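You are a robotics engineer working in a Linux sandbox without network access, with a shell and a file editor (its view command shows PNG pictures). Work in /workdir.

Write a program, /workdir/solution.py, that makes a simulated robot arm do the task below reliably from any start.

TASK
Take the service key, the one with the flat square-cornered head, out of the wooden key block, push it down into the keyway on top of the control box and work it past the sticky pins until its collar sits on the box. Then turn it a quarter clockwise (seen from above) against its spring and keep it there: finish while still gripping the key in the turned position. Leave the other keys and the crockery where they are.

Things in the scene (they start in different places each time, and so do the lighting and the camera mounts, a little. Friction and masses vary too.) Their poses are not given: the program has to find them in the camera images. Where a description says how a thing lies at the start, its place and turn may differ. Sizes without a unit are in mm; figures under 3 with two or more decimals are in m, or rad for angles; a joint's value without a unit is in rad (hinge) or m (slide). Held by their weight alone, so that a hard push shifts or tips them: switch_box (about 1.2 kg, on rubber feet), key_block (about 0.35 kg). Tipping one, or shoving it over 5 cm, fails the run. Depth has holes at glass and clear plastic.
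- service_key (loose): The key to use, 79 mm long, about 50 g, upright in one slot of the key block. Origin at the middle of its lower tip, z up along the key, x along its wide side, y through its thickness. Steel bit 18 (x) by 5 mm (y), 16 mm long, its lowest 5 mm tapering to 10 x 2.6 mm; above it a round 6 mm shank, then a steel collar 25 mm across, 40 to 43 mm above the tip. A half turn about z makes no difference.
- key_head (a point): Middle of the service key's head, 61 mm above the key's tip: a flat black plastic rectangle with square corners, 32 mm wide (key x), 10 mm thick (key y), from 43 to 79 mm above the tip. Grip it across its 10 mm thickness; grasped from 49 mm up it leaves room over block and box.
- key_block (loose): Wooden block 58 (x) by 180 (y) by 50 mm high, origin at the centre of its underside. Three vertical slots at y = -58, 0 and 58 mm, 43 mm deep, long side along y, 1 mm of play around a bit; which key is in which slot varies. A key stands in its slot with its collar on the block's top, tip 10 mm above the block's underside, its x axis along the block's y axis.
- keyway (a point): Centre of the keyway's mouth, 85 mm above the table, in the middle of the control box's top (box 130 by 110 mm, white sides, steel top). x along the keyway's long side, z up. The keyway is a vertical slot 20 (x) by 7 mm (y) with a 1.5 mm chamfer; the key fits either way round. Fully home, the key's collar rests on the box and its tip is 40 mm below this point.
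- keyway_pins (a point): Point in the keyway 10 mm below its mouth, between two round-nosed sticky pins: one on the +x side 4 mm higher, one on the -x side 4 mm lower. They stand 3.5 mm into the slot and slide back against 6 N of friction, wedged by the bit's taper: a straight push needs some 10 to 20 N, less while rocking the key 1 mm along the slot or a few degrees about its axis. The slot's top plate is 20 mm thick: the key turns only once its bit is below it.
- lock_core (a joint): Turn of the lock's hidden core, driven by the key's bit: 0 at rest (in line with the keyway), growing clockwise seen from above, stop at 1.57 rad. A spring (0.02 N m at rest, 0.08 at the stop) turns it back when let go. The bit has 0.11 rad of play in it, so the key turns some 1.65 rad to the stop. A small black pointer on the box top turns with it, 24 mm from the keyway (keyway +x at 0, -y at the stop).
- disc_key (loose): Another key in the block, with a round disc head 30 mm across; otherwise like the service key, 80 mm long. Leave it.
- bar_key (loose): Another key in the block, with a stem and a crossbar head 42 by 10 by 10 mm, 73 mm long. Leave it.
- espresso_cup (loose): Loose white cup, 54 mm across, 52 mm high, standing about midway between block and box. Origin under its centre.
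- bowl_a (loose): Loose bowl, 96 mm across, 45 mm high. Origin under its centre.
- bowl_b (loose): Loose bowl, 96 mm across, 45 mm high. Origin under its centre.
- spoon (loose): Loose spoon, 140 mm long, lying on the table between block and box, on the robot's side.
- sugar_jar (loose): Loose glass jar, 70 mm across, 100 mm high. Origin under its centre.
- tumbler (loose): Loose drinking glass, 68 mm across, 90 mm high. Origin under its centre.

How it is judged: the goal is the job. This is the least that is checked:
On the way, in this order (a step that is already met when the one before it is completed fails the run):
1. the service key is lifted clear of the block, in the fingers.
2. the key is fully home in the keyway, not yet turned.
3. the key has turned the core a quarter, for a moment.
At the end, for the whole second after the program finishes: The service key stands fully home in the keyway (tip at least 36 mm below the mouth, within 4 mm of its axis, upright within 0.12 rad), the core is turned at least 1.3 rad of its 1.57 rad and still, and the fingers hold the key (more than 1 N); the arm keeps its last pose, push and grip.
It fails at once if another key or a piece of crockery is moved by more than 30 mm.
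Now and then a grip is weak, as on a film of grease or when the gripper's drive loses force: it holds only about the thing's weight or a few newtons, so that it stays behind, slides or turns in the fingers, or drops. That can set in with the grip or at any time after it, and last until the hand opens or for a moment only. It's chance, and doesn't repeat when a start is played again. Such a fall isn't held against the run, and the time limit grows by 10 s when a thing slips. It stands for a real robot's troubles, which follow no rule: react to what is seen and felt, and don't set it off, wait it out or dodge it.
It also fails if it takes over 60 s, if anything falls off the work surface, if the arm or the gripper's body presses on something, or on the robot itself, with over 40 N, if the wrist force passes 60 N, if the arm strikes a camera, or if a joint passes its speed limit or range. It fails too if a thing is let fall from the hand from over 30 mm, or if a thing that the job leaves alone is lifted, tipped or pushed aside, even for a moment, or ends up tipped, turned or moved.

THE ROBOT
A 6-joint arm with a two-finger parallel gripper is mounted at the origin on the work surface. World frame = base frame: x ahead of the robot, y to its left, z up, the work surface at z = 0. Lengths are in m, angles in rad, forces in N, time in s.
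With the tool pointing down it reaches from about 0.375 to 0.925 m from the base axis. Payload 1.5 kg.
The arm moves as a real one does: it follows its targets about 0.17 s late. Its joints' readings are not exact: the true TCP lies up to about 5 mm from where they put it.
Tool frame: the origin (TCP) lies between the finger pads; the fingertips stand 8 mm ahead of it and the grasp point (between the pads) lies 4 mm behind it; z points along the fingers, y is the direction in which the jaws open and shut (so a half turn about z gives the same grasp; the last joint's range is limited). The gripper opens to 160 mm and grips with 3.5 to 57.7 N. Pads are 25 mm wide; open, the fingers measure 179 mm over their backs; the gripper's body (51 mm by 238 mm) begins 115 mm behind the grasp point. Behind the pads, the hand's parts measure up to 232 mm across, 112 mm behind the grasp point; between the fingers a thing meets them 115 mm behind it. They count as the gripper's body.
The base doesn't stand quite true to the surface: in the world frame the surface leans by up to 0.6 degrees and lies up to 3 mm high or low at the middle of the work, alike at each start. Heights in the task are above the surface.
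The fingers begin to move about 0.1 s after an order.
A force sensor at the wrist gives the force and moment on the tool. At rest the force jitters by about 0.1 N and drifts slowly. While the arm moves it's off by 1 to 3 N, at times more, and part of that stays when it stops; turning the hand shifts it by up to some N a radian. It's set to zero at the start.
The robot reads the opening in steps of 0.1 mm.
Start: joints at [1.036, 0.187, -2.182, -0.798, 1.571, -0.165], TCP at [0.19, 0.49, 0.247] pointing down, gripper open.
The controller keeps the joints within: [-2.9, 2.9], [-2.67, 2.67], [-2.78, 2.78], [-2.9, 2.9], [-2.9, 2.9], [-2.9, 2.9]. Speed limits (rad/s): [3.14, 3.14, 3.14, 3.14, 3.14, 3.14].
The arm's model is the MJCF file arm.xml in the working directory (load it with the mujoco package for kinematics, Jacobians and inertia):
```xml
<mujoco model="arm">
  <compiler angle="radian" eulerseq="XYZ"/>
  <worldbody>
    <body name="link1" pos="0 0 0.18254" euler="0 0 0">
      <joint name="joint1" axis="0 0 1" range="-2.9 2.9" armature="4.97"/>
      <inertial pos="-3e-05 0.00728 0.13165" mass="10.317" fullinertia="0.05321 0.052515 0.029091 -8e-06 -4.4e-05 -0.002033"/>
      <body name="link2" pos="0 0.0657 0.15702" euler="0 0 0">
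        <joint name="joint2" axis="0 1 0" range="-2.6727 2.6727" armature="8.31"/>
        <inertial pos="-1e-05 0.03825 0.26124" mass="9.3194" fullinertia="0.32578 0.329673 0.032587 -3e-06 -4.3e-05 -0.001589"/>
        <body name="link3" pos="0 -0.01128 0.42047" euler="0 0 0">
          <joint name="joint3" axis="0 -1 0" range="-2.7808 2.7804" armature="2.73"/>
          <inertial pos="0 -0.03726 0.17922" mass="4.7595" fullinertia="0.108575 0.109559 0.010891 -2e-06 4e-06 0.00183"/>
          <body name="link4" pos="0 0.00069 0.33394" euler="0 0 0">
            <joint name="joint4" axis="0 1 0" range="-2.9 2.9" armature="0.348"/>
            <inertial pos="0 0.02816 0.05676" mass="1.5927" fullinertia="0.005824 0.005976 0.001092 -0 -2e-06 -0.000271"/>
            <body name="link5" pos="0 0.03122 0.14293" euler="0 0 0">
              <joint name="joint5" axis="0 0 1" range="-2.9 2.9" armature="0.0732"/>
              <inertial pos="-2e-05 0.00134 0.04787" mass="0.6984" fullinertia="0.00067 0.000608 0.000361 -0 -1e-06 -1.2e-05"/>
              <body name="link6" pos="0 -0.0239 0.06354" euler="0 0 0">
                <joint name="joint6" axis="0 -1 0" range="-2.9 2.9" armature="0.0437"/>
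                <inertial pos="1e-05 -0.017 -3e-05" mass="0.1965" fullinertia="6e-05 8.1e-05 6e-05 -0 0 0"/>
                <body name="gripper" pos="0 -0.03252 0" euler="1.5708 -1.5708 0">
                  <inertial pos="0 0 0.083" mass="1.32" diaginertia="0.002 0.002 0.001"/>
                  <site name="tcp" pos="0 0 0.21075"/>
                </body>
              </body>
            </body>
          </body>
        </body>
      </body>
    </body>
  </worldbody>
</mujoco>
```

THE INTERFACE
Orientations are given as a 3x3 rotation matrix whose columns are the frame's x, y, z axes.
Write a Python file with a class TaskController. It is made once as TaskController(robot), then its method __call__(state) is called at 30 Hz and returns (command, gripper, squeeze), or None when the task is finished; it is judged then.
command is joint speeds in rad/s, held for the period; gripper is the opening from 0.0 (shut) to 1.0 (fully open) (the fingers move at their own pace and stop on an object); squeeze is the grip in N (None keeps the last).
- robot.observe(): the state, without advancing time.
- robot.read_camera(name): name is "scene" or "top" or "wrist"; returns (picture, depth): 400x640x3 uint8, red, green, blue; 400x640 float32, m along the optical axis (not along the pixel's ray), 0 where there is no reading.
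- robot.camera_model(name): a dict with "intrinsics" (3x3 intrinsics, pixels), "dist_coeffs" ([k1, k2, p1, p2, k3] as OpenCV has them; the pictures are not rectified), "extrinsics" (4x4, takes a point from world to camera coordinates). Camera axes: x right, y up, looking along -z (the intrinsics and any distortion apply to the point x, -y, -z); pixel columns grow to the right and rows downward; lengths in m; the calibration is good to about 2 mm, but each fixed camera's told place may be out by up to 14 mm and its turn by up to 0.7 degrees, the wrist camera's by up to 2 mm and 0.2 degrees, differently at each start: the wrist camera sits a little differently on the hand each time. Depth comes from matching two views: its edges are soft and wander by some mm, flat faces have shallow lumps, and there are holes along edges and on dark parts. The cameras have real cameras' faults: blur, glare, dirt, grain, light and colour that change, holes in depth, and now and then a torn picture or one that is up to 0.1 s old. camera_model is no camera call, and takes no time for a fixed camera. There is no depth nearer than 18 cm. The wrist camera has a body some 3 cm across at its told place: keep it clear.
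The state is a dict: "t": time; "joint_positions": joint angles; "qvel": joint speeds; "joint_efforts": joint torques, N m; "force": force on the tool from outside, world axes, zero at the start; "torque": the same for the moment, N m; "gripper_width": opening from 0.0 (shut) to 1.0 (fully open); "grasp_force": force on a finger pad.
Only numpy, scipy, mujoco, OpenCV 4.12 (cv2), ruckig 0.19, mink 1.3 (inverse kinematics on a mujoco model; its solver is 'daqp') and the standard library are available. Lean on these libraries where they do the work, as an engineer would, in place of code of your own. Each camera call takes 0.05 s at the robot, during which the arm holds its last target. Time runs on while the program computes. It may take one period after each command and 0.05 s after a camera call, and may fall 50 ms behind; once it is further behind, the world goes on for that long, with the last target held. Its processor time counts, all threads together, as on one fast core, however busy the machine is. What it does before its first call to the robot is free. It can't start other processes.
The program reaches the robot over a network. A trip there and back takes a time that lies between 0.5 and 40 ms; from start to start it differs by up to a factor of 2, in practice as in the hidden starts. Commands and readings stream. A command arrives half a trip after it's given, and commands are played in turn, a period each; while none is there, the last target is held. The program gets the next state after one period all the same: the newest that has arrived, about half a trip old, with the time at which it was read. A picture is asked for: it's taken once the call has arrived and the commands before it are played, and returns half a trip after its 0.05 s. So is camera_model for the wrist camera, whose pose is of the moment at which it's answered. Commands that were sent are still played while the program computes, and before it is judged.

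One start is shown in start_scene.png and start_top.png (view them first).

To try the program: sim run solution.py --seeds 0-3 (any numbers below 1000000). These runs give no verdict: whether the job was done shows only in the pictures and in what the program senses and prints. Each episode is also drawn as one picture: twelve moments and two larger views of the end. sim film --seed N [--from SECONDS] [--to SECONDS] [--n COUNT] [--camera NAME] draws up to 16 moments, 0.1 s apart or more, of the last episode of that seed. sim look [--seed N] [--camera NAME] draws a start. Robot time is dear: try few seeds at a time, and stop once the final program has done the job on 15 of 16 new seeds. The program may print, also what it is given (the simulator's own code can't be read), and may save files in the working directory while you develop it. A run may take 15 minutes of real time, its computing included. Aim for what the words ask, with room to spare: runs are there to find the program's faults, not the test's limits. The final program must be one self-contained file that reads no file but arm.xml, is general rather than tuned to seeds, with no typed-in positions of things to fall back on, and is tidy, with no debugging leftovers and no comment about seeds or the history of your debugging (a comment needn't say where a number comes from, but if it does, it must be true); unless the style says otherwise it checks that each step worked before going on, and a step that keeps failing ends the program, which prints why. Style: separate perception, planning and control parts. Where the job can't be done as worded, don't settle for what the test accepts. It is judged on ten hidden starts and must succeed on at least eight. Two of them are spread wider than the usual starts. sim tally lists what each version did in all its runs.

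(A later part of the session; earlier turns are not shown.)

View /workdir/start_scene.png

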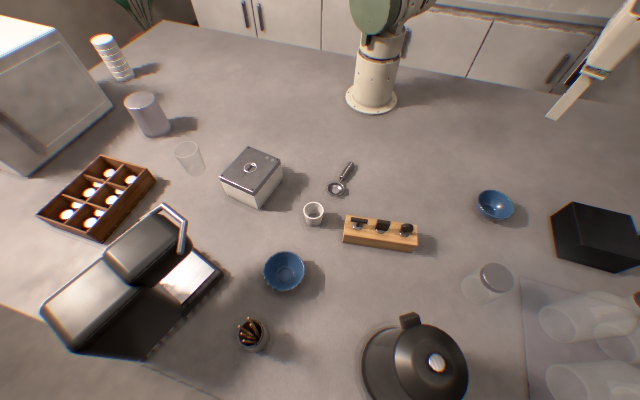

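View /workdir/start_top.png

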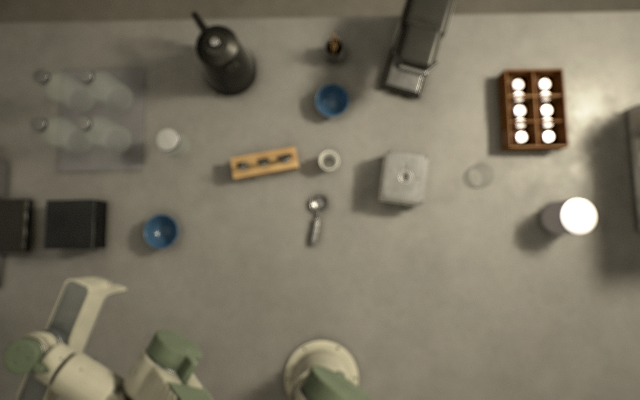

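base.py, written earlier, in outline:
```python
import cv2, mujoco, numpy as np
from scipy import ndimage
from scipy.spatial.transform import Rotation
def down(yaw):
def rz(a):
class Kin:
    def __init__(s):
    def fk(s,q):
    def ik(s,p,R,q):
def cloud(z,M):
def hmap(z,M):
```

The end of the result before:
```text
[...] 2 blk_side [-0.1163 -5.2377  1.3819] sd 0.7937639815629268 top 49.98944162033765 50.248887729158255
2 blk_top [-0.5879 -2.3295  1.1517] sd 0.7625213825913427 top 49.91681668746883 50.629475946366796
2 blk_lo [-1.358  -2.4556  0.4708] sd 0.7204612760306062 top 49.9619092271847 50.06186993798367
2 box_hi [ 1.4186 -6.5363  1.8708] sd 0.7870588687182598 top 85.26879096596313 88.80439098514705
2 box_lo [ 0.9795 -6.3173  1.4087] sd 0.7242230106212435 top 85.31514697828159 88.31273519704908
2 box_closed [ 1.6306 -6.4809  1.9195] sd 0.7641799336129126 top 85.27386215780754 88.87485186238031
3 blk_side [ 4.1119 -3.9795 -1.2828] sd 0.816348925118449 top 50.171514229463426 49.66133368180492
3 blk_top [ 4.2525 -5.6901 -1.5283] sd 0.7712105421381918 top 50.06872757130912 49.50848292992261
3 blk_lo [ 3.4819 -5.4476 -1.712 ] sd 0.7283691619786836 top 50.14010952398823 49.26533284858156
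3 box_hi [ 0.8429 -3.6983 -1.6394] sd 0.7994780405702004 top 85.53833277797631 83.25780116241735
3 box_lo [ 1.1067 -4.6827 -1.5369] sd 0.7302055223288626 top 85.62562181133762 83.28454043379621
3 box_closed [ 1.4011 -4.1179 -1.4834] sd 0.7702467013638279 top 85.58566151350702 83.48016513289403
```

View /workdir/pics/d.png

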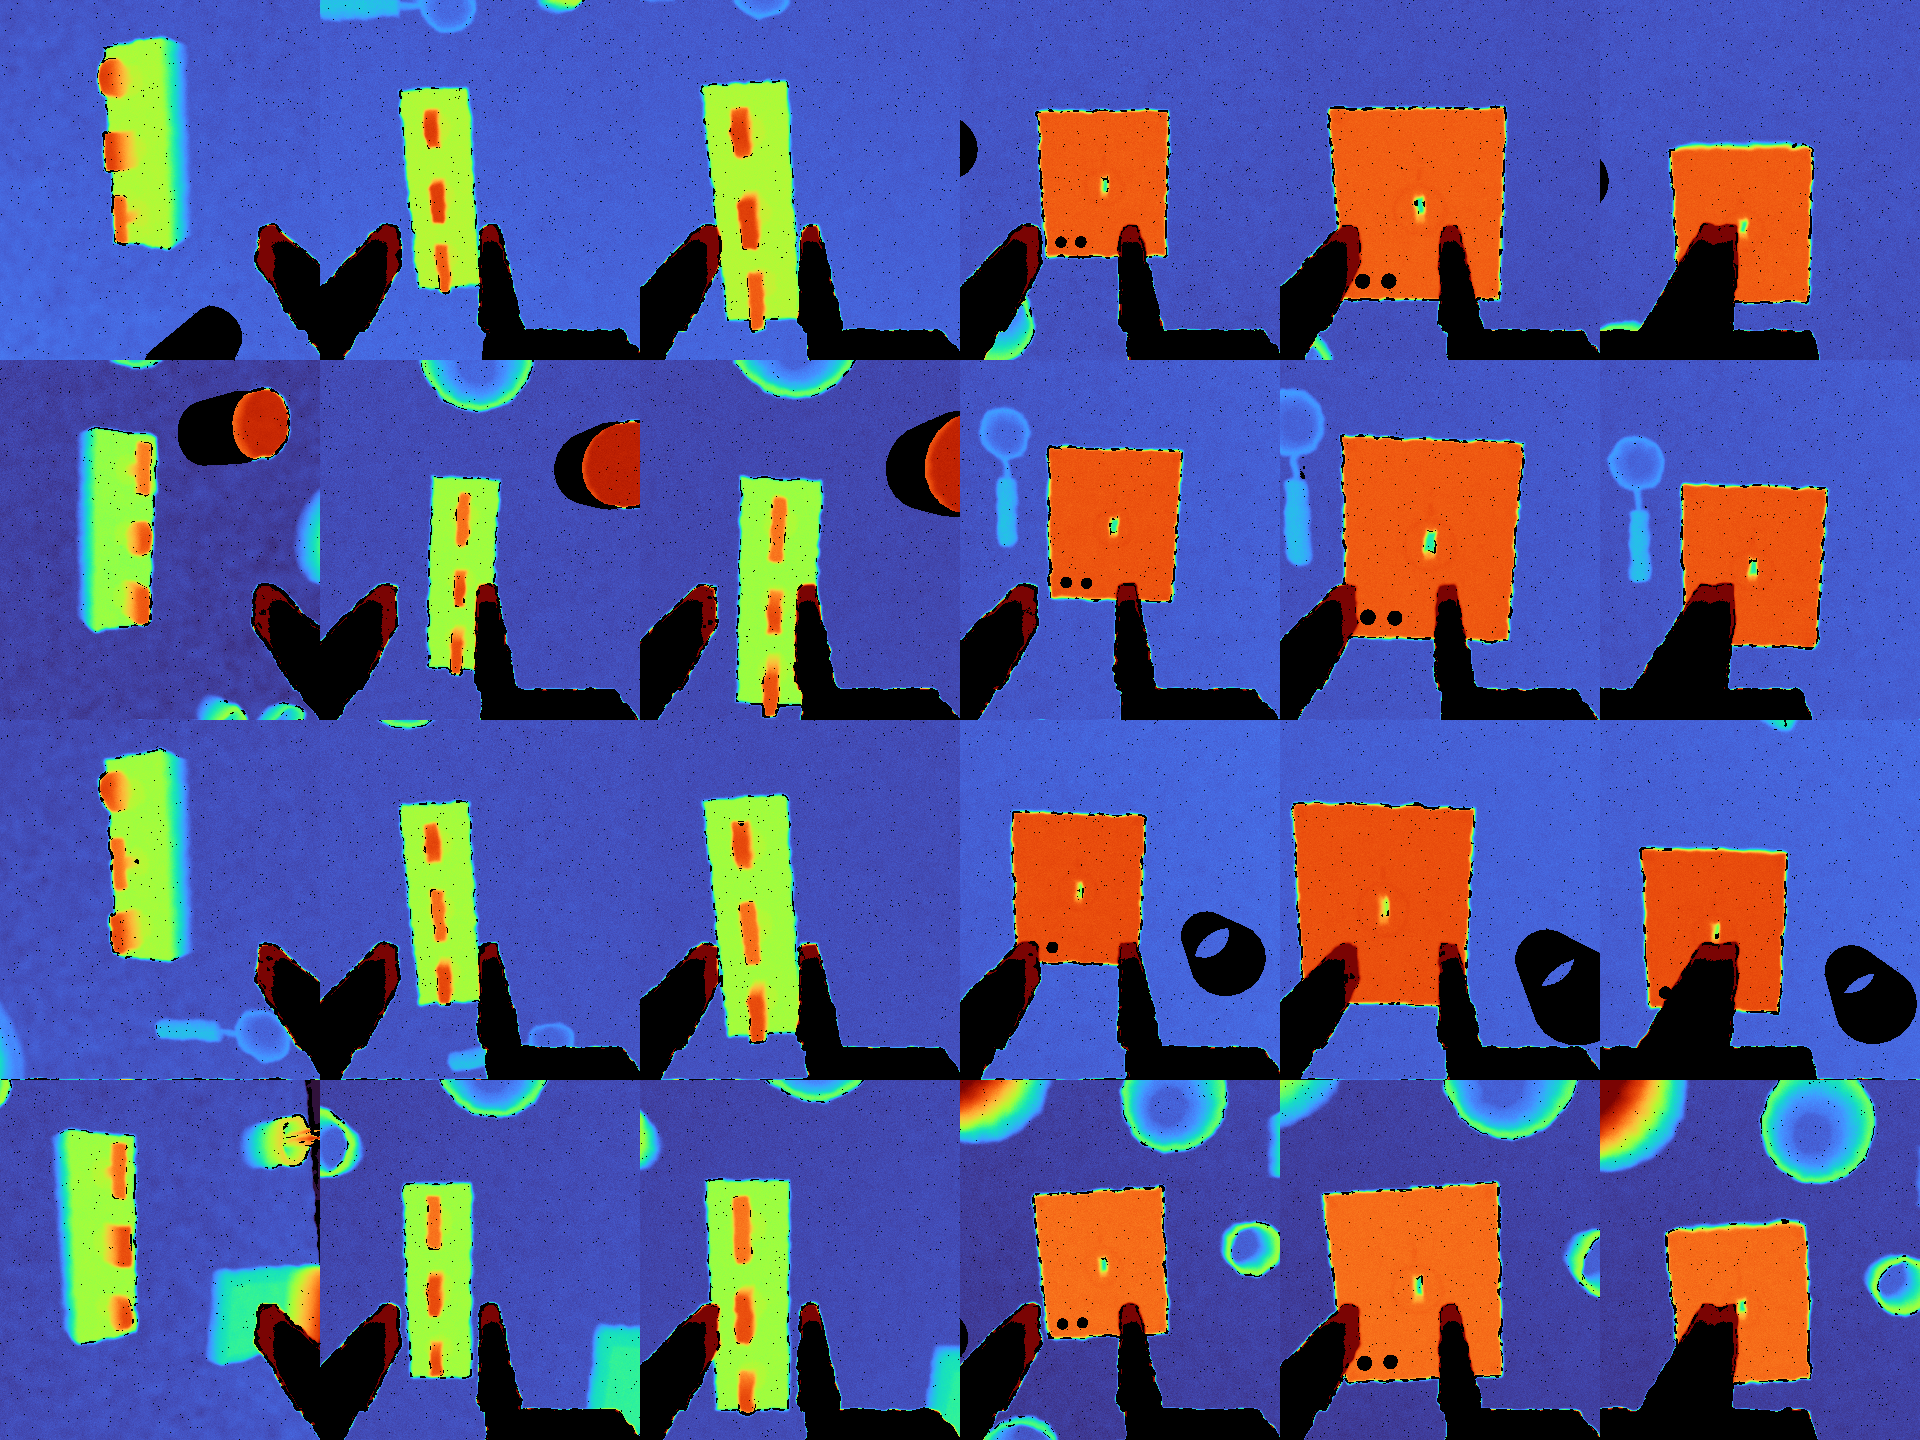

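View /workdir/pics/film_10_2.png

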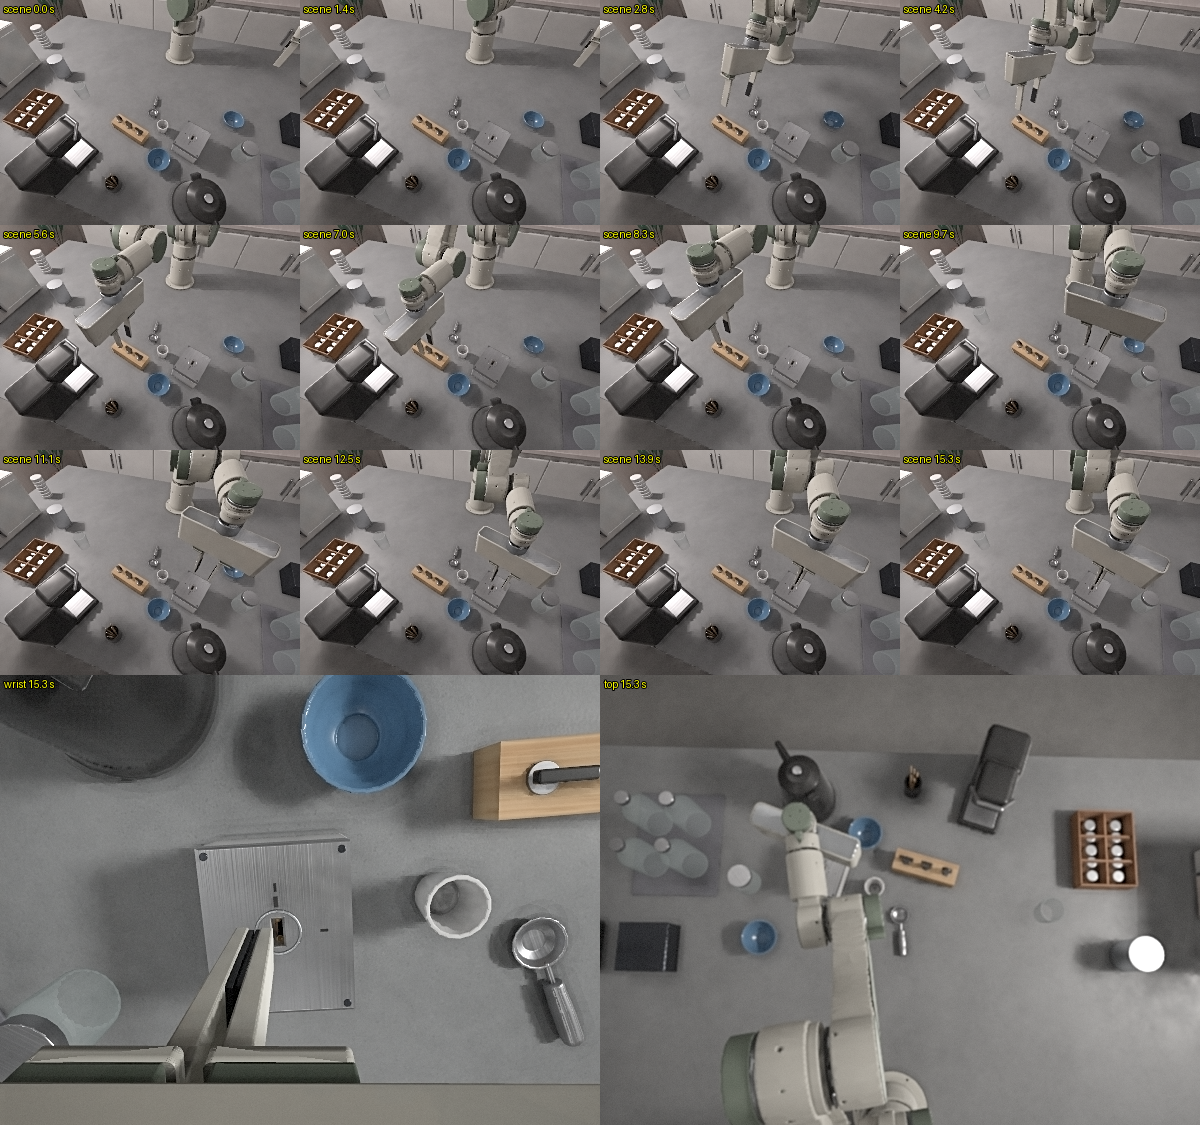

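```bash
cd /workdir; cat > a5.py <<'E'
from base import *
import pickle,glob,time
from scipy.optimize import least_squares
np.set_printoptions(precision=2,suppress=True,linewidth=170)
def plane(P,s,tols):
    A=np.c_[P[:,:2],np.ones(len(P))]
    for t in tols:
        w=np.linalg.lstsq(A[s],P[s,2],rcond=None)[0];s=abs(P[:,2]-A@w)<t
    return w
def fit(v,fi,c,size,H):
    z=v['fr'][fi][1];P=cloud(z,v['m']);eye=np.linalg.inv(v['m']['extrinsics'])[:3,3]
    Q=P[::4,::4][z[::4,::4]>0];w=plane(Q,abs(Q[:,2])<.015,(.006,.003,.002,.002))
    P=P[z>0];h=P[:,2]-P[:,:2]@w[:2]-w[2];he=eye[2]-eye[:2]@w[:2]-w[2]
    near=np.hypot(P[:,0]-c[0],P[:,1]-c[1])<max(size)/2
    top=np.median(h[near&(abs(h-H)<.005)])
    X=eye+(P-eye)*((he-top)/(he-h))[:,None]
    ok=h<top+.004;X=X[ok];on=np.clip((h[ok]-top)/.02+1.2,0,1)
    def sd(p,X):
        l=(X[:,:2]-p[:2])@rz(p[2])[:2,:2];return np.maximum(abs(l[:,0])-size[0]/2,abs(l[:,1])-size[1]/2)-p[3]
    p=np.r_[c,0]
    for band,soft,st in((.03,.006,9),(.012,.002,3),(.005,.0008,1)):
        s=np.flatnonzero(abs(sd(p,X))<band)[::st];Xs=X[s];o=on[s]
        p=least_squares(lambda p:.5-.5*np.tanh(sd(p,Xs)/soft)-o,p,x_scale=[.001,.001,.02,.001],max_nfev=15).x
    return p,w,top
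def proj(M,P):
    c=P@M['extrinsics'][:3,:3].T+M['extrinsics'][:3,3]
    return cv2.projectPoints((c*[1,-1,-1]).reshape(-1,3),np.zeros(3),np.zeros(3),M['intrinsics'],np.array(M['dist_coeffs']))[0].reshape(P.shape[:-1]+(2,)).astype('f4')
rows=[]
for i,f in enumerate(sorted(glob.glob('data/p1*'))):
    V,log=pickle.load(open(f,'rb'));r=[]
    for n in V:
        if n=='c':continue
        box='box' in n
        for fi in(0,1):
            t=time.process_time();p,w,top=fit(V[n],fi,np.array(V['c'][0 if box else 1][1:],float),(.13,.11) if box else(.058,.18),.085 if box else .05)
            print(i,n,p*[1000,1000,57.3,1000],round(time.process_time()-t,2))
        g=np.arange(-160,160)*.0006;Y,X=np.meshgrid(-g,-g);L=np.stack([X,Y,0*X],-1)@rz(p[2]+(0 if box else np.pi/2)).T+[p[0],p[1],0];L[...,2]=L[...,:2]@w[:2]+w[2]+top
        uv=proj(V[n]['m'],L);im=cv2.remap(V[n]['fr'][1][0],uv,None,cv2.INTER_CUBIC)[...,::-1].copy()
        if box:
            G=cv2.cvtColor(im,cv2.COLOR_BGR2GRAY).astype('f4');B=cv2.GaussianBlur(G,(0,0),3)-cv2.medianBlur(G.astype('u1'),21);S=[]
            for a in(-1,1):
                for b in(-1,1):
                    y,x=160+a*97,160+b*80;W=B[y-8:y+9,x-8:x+9];k=np.unravel_index(W.argmin(),W.shape);S.append((-g[y-8+k[0]]*1000,-g[x-8+k[1]]*1000))
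            print('   screws',np.array(S).ravel(),np.mean(S,0))
        sx,sy=(.065,.055) if box else(.09,.029)
        cv2.rectangle(im,(int(160-sy/.0006),int(160-sx/.0006)),(int(160+sy/.0006),int(160+sx/.0006)),(0,0,255));im[160,150:170]=im[150:170,160]=(0,255,0);r.append(im)
    rows.append(np.hstack(r))
cv2.imwrite('pics/d.png',np.vstack(rows))
E
python a5.py
```

View /workdir/pics/d.png

```text
0 blk_side [ 491.64 -197.55    8.04    1.3 ] 0.18
0 blk_side [ 491.53 -197.24    7.93    1.19] 0.14
0 blk_top [ 486.19 -197.11    7.99   -0.56] 0.13
0 blk_top [ 486.34 -197.26    7.97   -0.63] 0.13
0 blk_lo [ 486.2  -197.05    7.96   -0.36] 0.14
0 blk_lo [ 486.2  -197.26    7.98   -0.36] 0.14
0 box_hi [556.2  243.11 -19.48  -1.17] 0.13
0 box_hi [556.03 243.35 -19.49  -1.12] 0.13
   screws [ 58.8  48.6  58.8 -48.6 -58.2  48.6 -59.4 -49.2] [ 0.   -0.15]
0 box_lo [555.83 243.05 -19.88  -0.71] 0.17
0 box_lo [555.87 242.99 -19.73  -0.79] 0.15
   screws [ 58.2  49.2  58.8 -48.6 -59.4  48.6 -59.4 -49.2] [-0.45  0.  ]
0 box_closed [557.12 242.81 -19.62  -0.67] 0.14
0 box_closed [557.16 242.95 -19.78  -0.61] 0.13
   screws [ 57.   49.2  58.2 -48.6 -54.6  44.4 -60.  -49.8] [ 0.15 -1.2 ]
1 blk_side [475.52 289.95  -3.38   1.64] 0.15
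1 blk_side [475.49 289.95  -3.33   1.6 ] 0.13
1 blk_top [479.28 290.99  -3.29  -0.53] 0.13
1 blk_top [479.07 290.9   -3.12  -0.44] 0.13
1 blk_lo [478.9  290.58  -3.13  -0.43] 0.14
1 blk_lo [478.84 290.44  -3.15  -0.4 ] 0.13
1 box_hi [ 429.45 -104.41   18.04   -0.88] 0.13
1 box_hi [ 429.28 -104.21   18.14   -0.67] 0.14
   screws [ 59.4  48.   58.8 -49.2 -58.8  48.6 -58.8 -49.2] [ 0.15 -0.45]
1 box_lo [ 428.87 -104.21   17.96   -0.51] 0.15
1 box_lo [ 428.78 -104.35   17.99   -0.42] 0.13
   screws [ 59.4  49.2  59.4 -48.6 -58.2  47.4 -58.8 -49.2] [ 0.45 -0.3 ]
1 box_closed [ 429.5  -103.88   18.29   -0.62] 0.14
1 box_closed [ 429.48 -103.84   18.21   -0.48] 0.13
   screws [ 58.8  48.   58.2 -49.2 -58.8  52.8 -58.8 -48.6] [-0.15  0.75]
2 blk_side [424.78 213.99 -11.43   0.76] 0.12
2 blk_side [424.15 213.62 -11.64   1.11] 0.14
2 blk_top [418.7  216.54 -11.61  -0.43] 0.12
2 blk_top [418.67 216.32 -11.51  -0.38] 0.12
2 blk_lo [418.33 215.95 -11.86  -0.32] 0.12
2 blk_lo [418.59 216.15 -11.85  -0.4 ] 0.12
2 box_hi [ 593.79 -243.73    3.26   -0.97] 0.13
2 box_hi [ 593.75 -243.73    3.44   -0.9 ] 0.14
   screws [ 58.8  49.2  59.4 -49.2 -59.4  43.2 -63.  -43.2] [-1.05  0.  ]
2 box_lo [ 593.51 -243.51    3.07   -0.65] 0.18
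2 box_lo [ 593.51 -243.57    3.07   -0.67] 0.16
   screws [ 58.8  49.2  58.8 -48.6 -58.8  48.  -63.  -43.2] [-1.05  1.35]
2 box_closed [ 594.57 -243.32    3.19   -0.62] 0.14
2 box_closed [ 594.49 -243.35    3.56   -0.66] 0.15
   screws [ 58.2  48.6  58.2 -49.2 -60.   49.8 -60.6 -48.6] [-1.05  0.15]
3 blk_side [659.58 -89.92 -15.41   1.15] 0.15
3 blk_side [659.62 -90.05 -15.58   1.24] 0.14
3 blk_top [661.75 -90.22 -15.46  -0.33] 0.15
3 blk_top [661.75 -89.83 -15.35  -0.37] 0.15
3 blk_lo [661.28 -89.73 -15.52  -0.17] 0.15
3 blk_lo [661.28 -89.73 -15.62  -0.13] 0.17
3 box_hi [636.16 195.83 -16.66  -0.77] 0.15
3 box_hi [636.09 195.86 -16.43  -0.69] 0.13
   screws [ 58.8  49.2  58.8 -49.2 -58.8  49.2 -60.  -48.6] [-0.3   0.15]
3 box_lo [635.78 195.65 -16.56  -0.33] 0.16
3 box_lo [635.68 195.69 -16.4   -0.32] 0.17
   screws [ 59.4  49.2  58.8 -49.2 -59.4  49.8 -59.4 -48.6] [-0.15  0.3 ]
3 box_closed [637.17 196.02 -16.68  -0.12] 0.14
3 box_closed [636.99 195.89 -16.81  -0.14] 0.14
   screws [ 57.6  49.2  58.2 -49.2 -62.4  43.2 -60.6 -49.8] [-1.8  -1.65]
```

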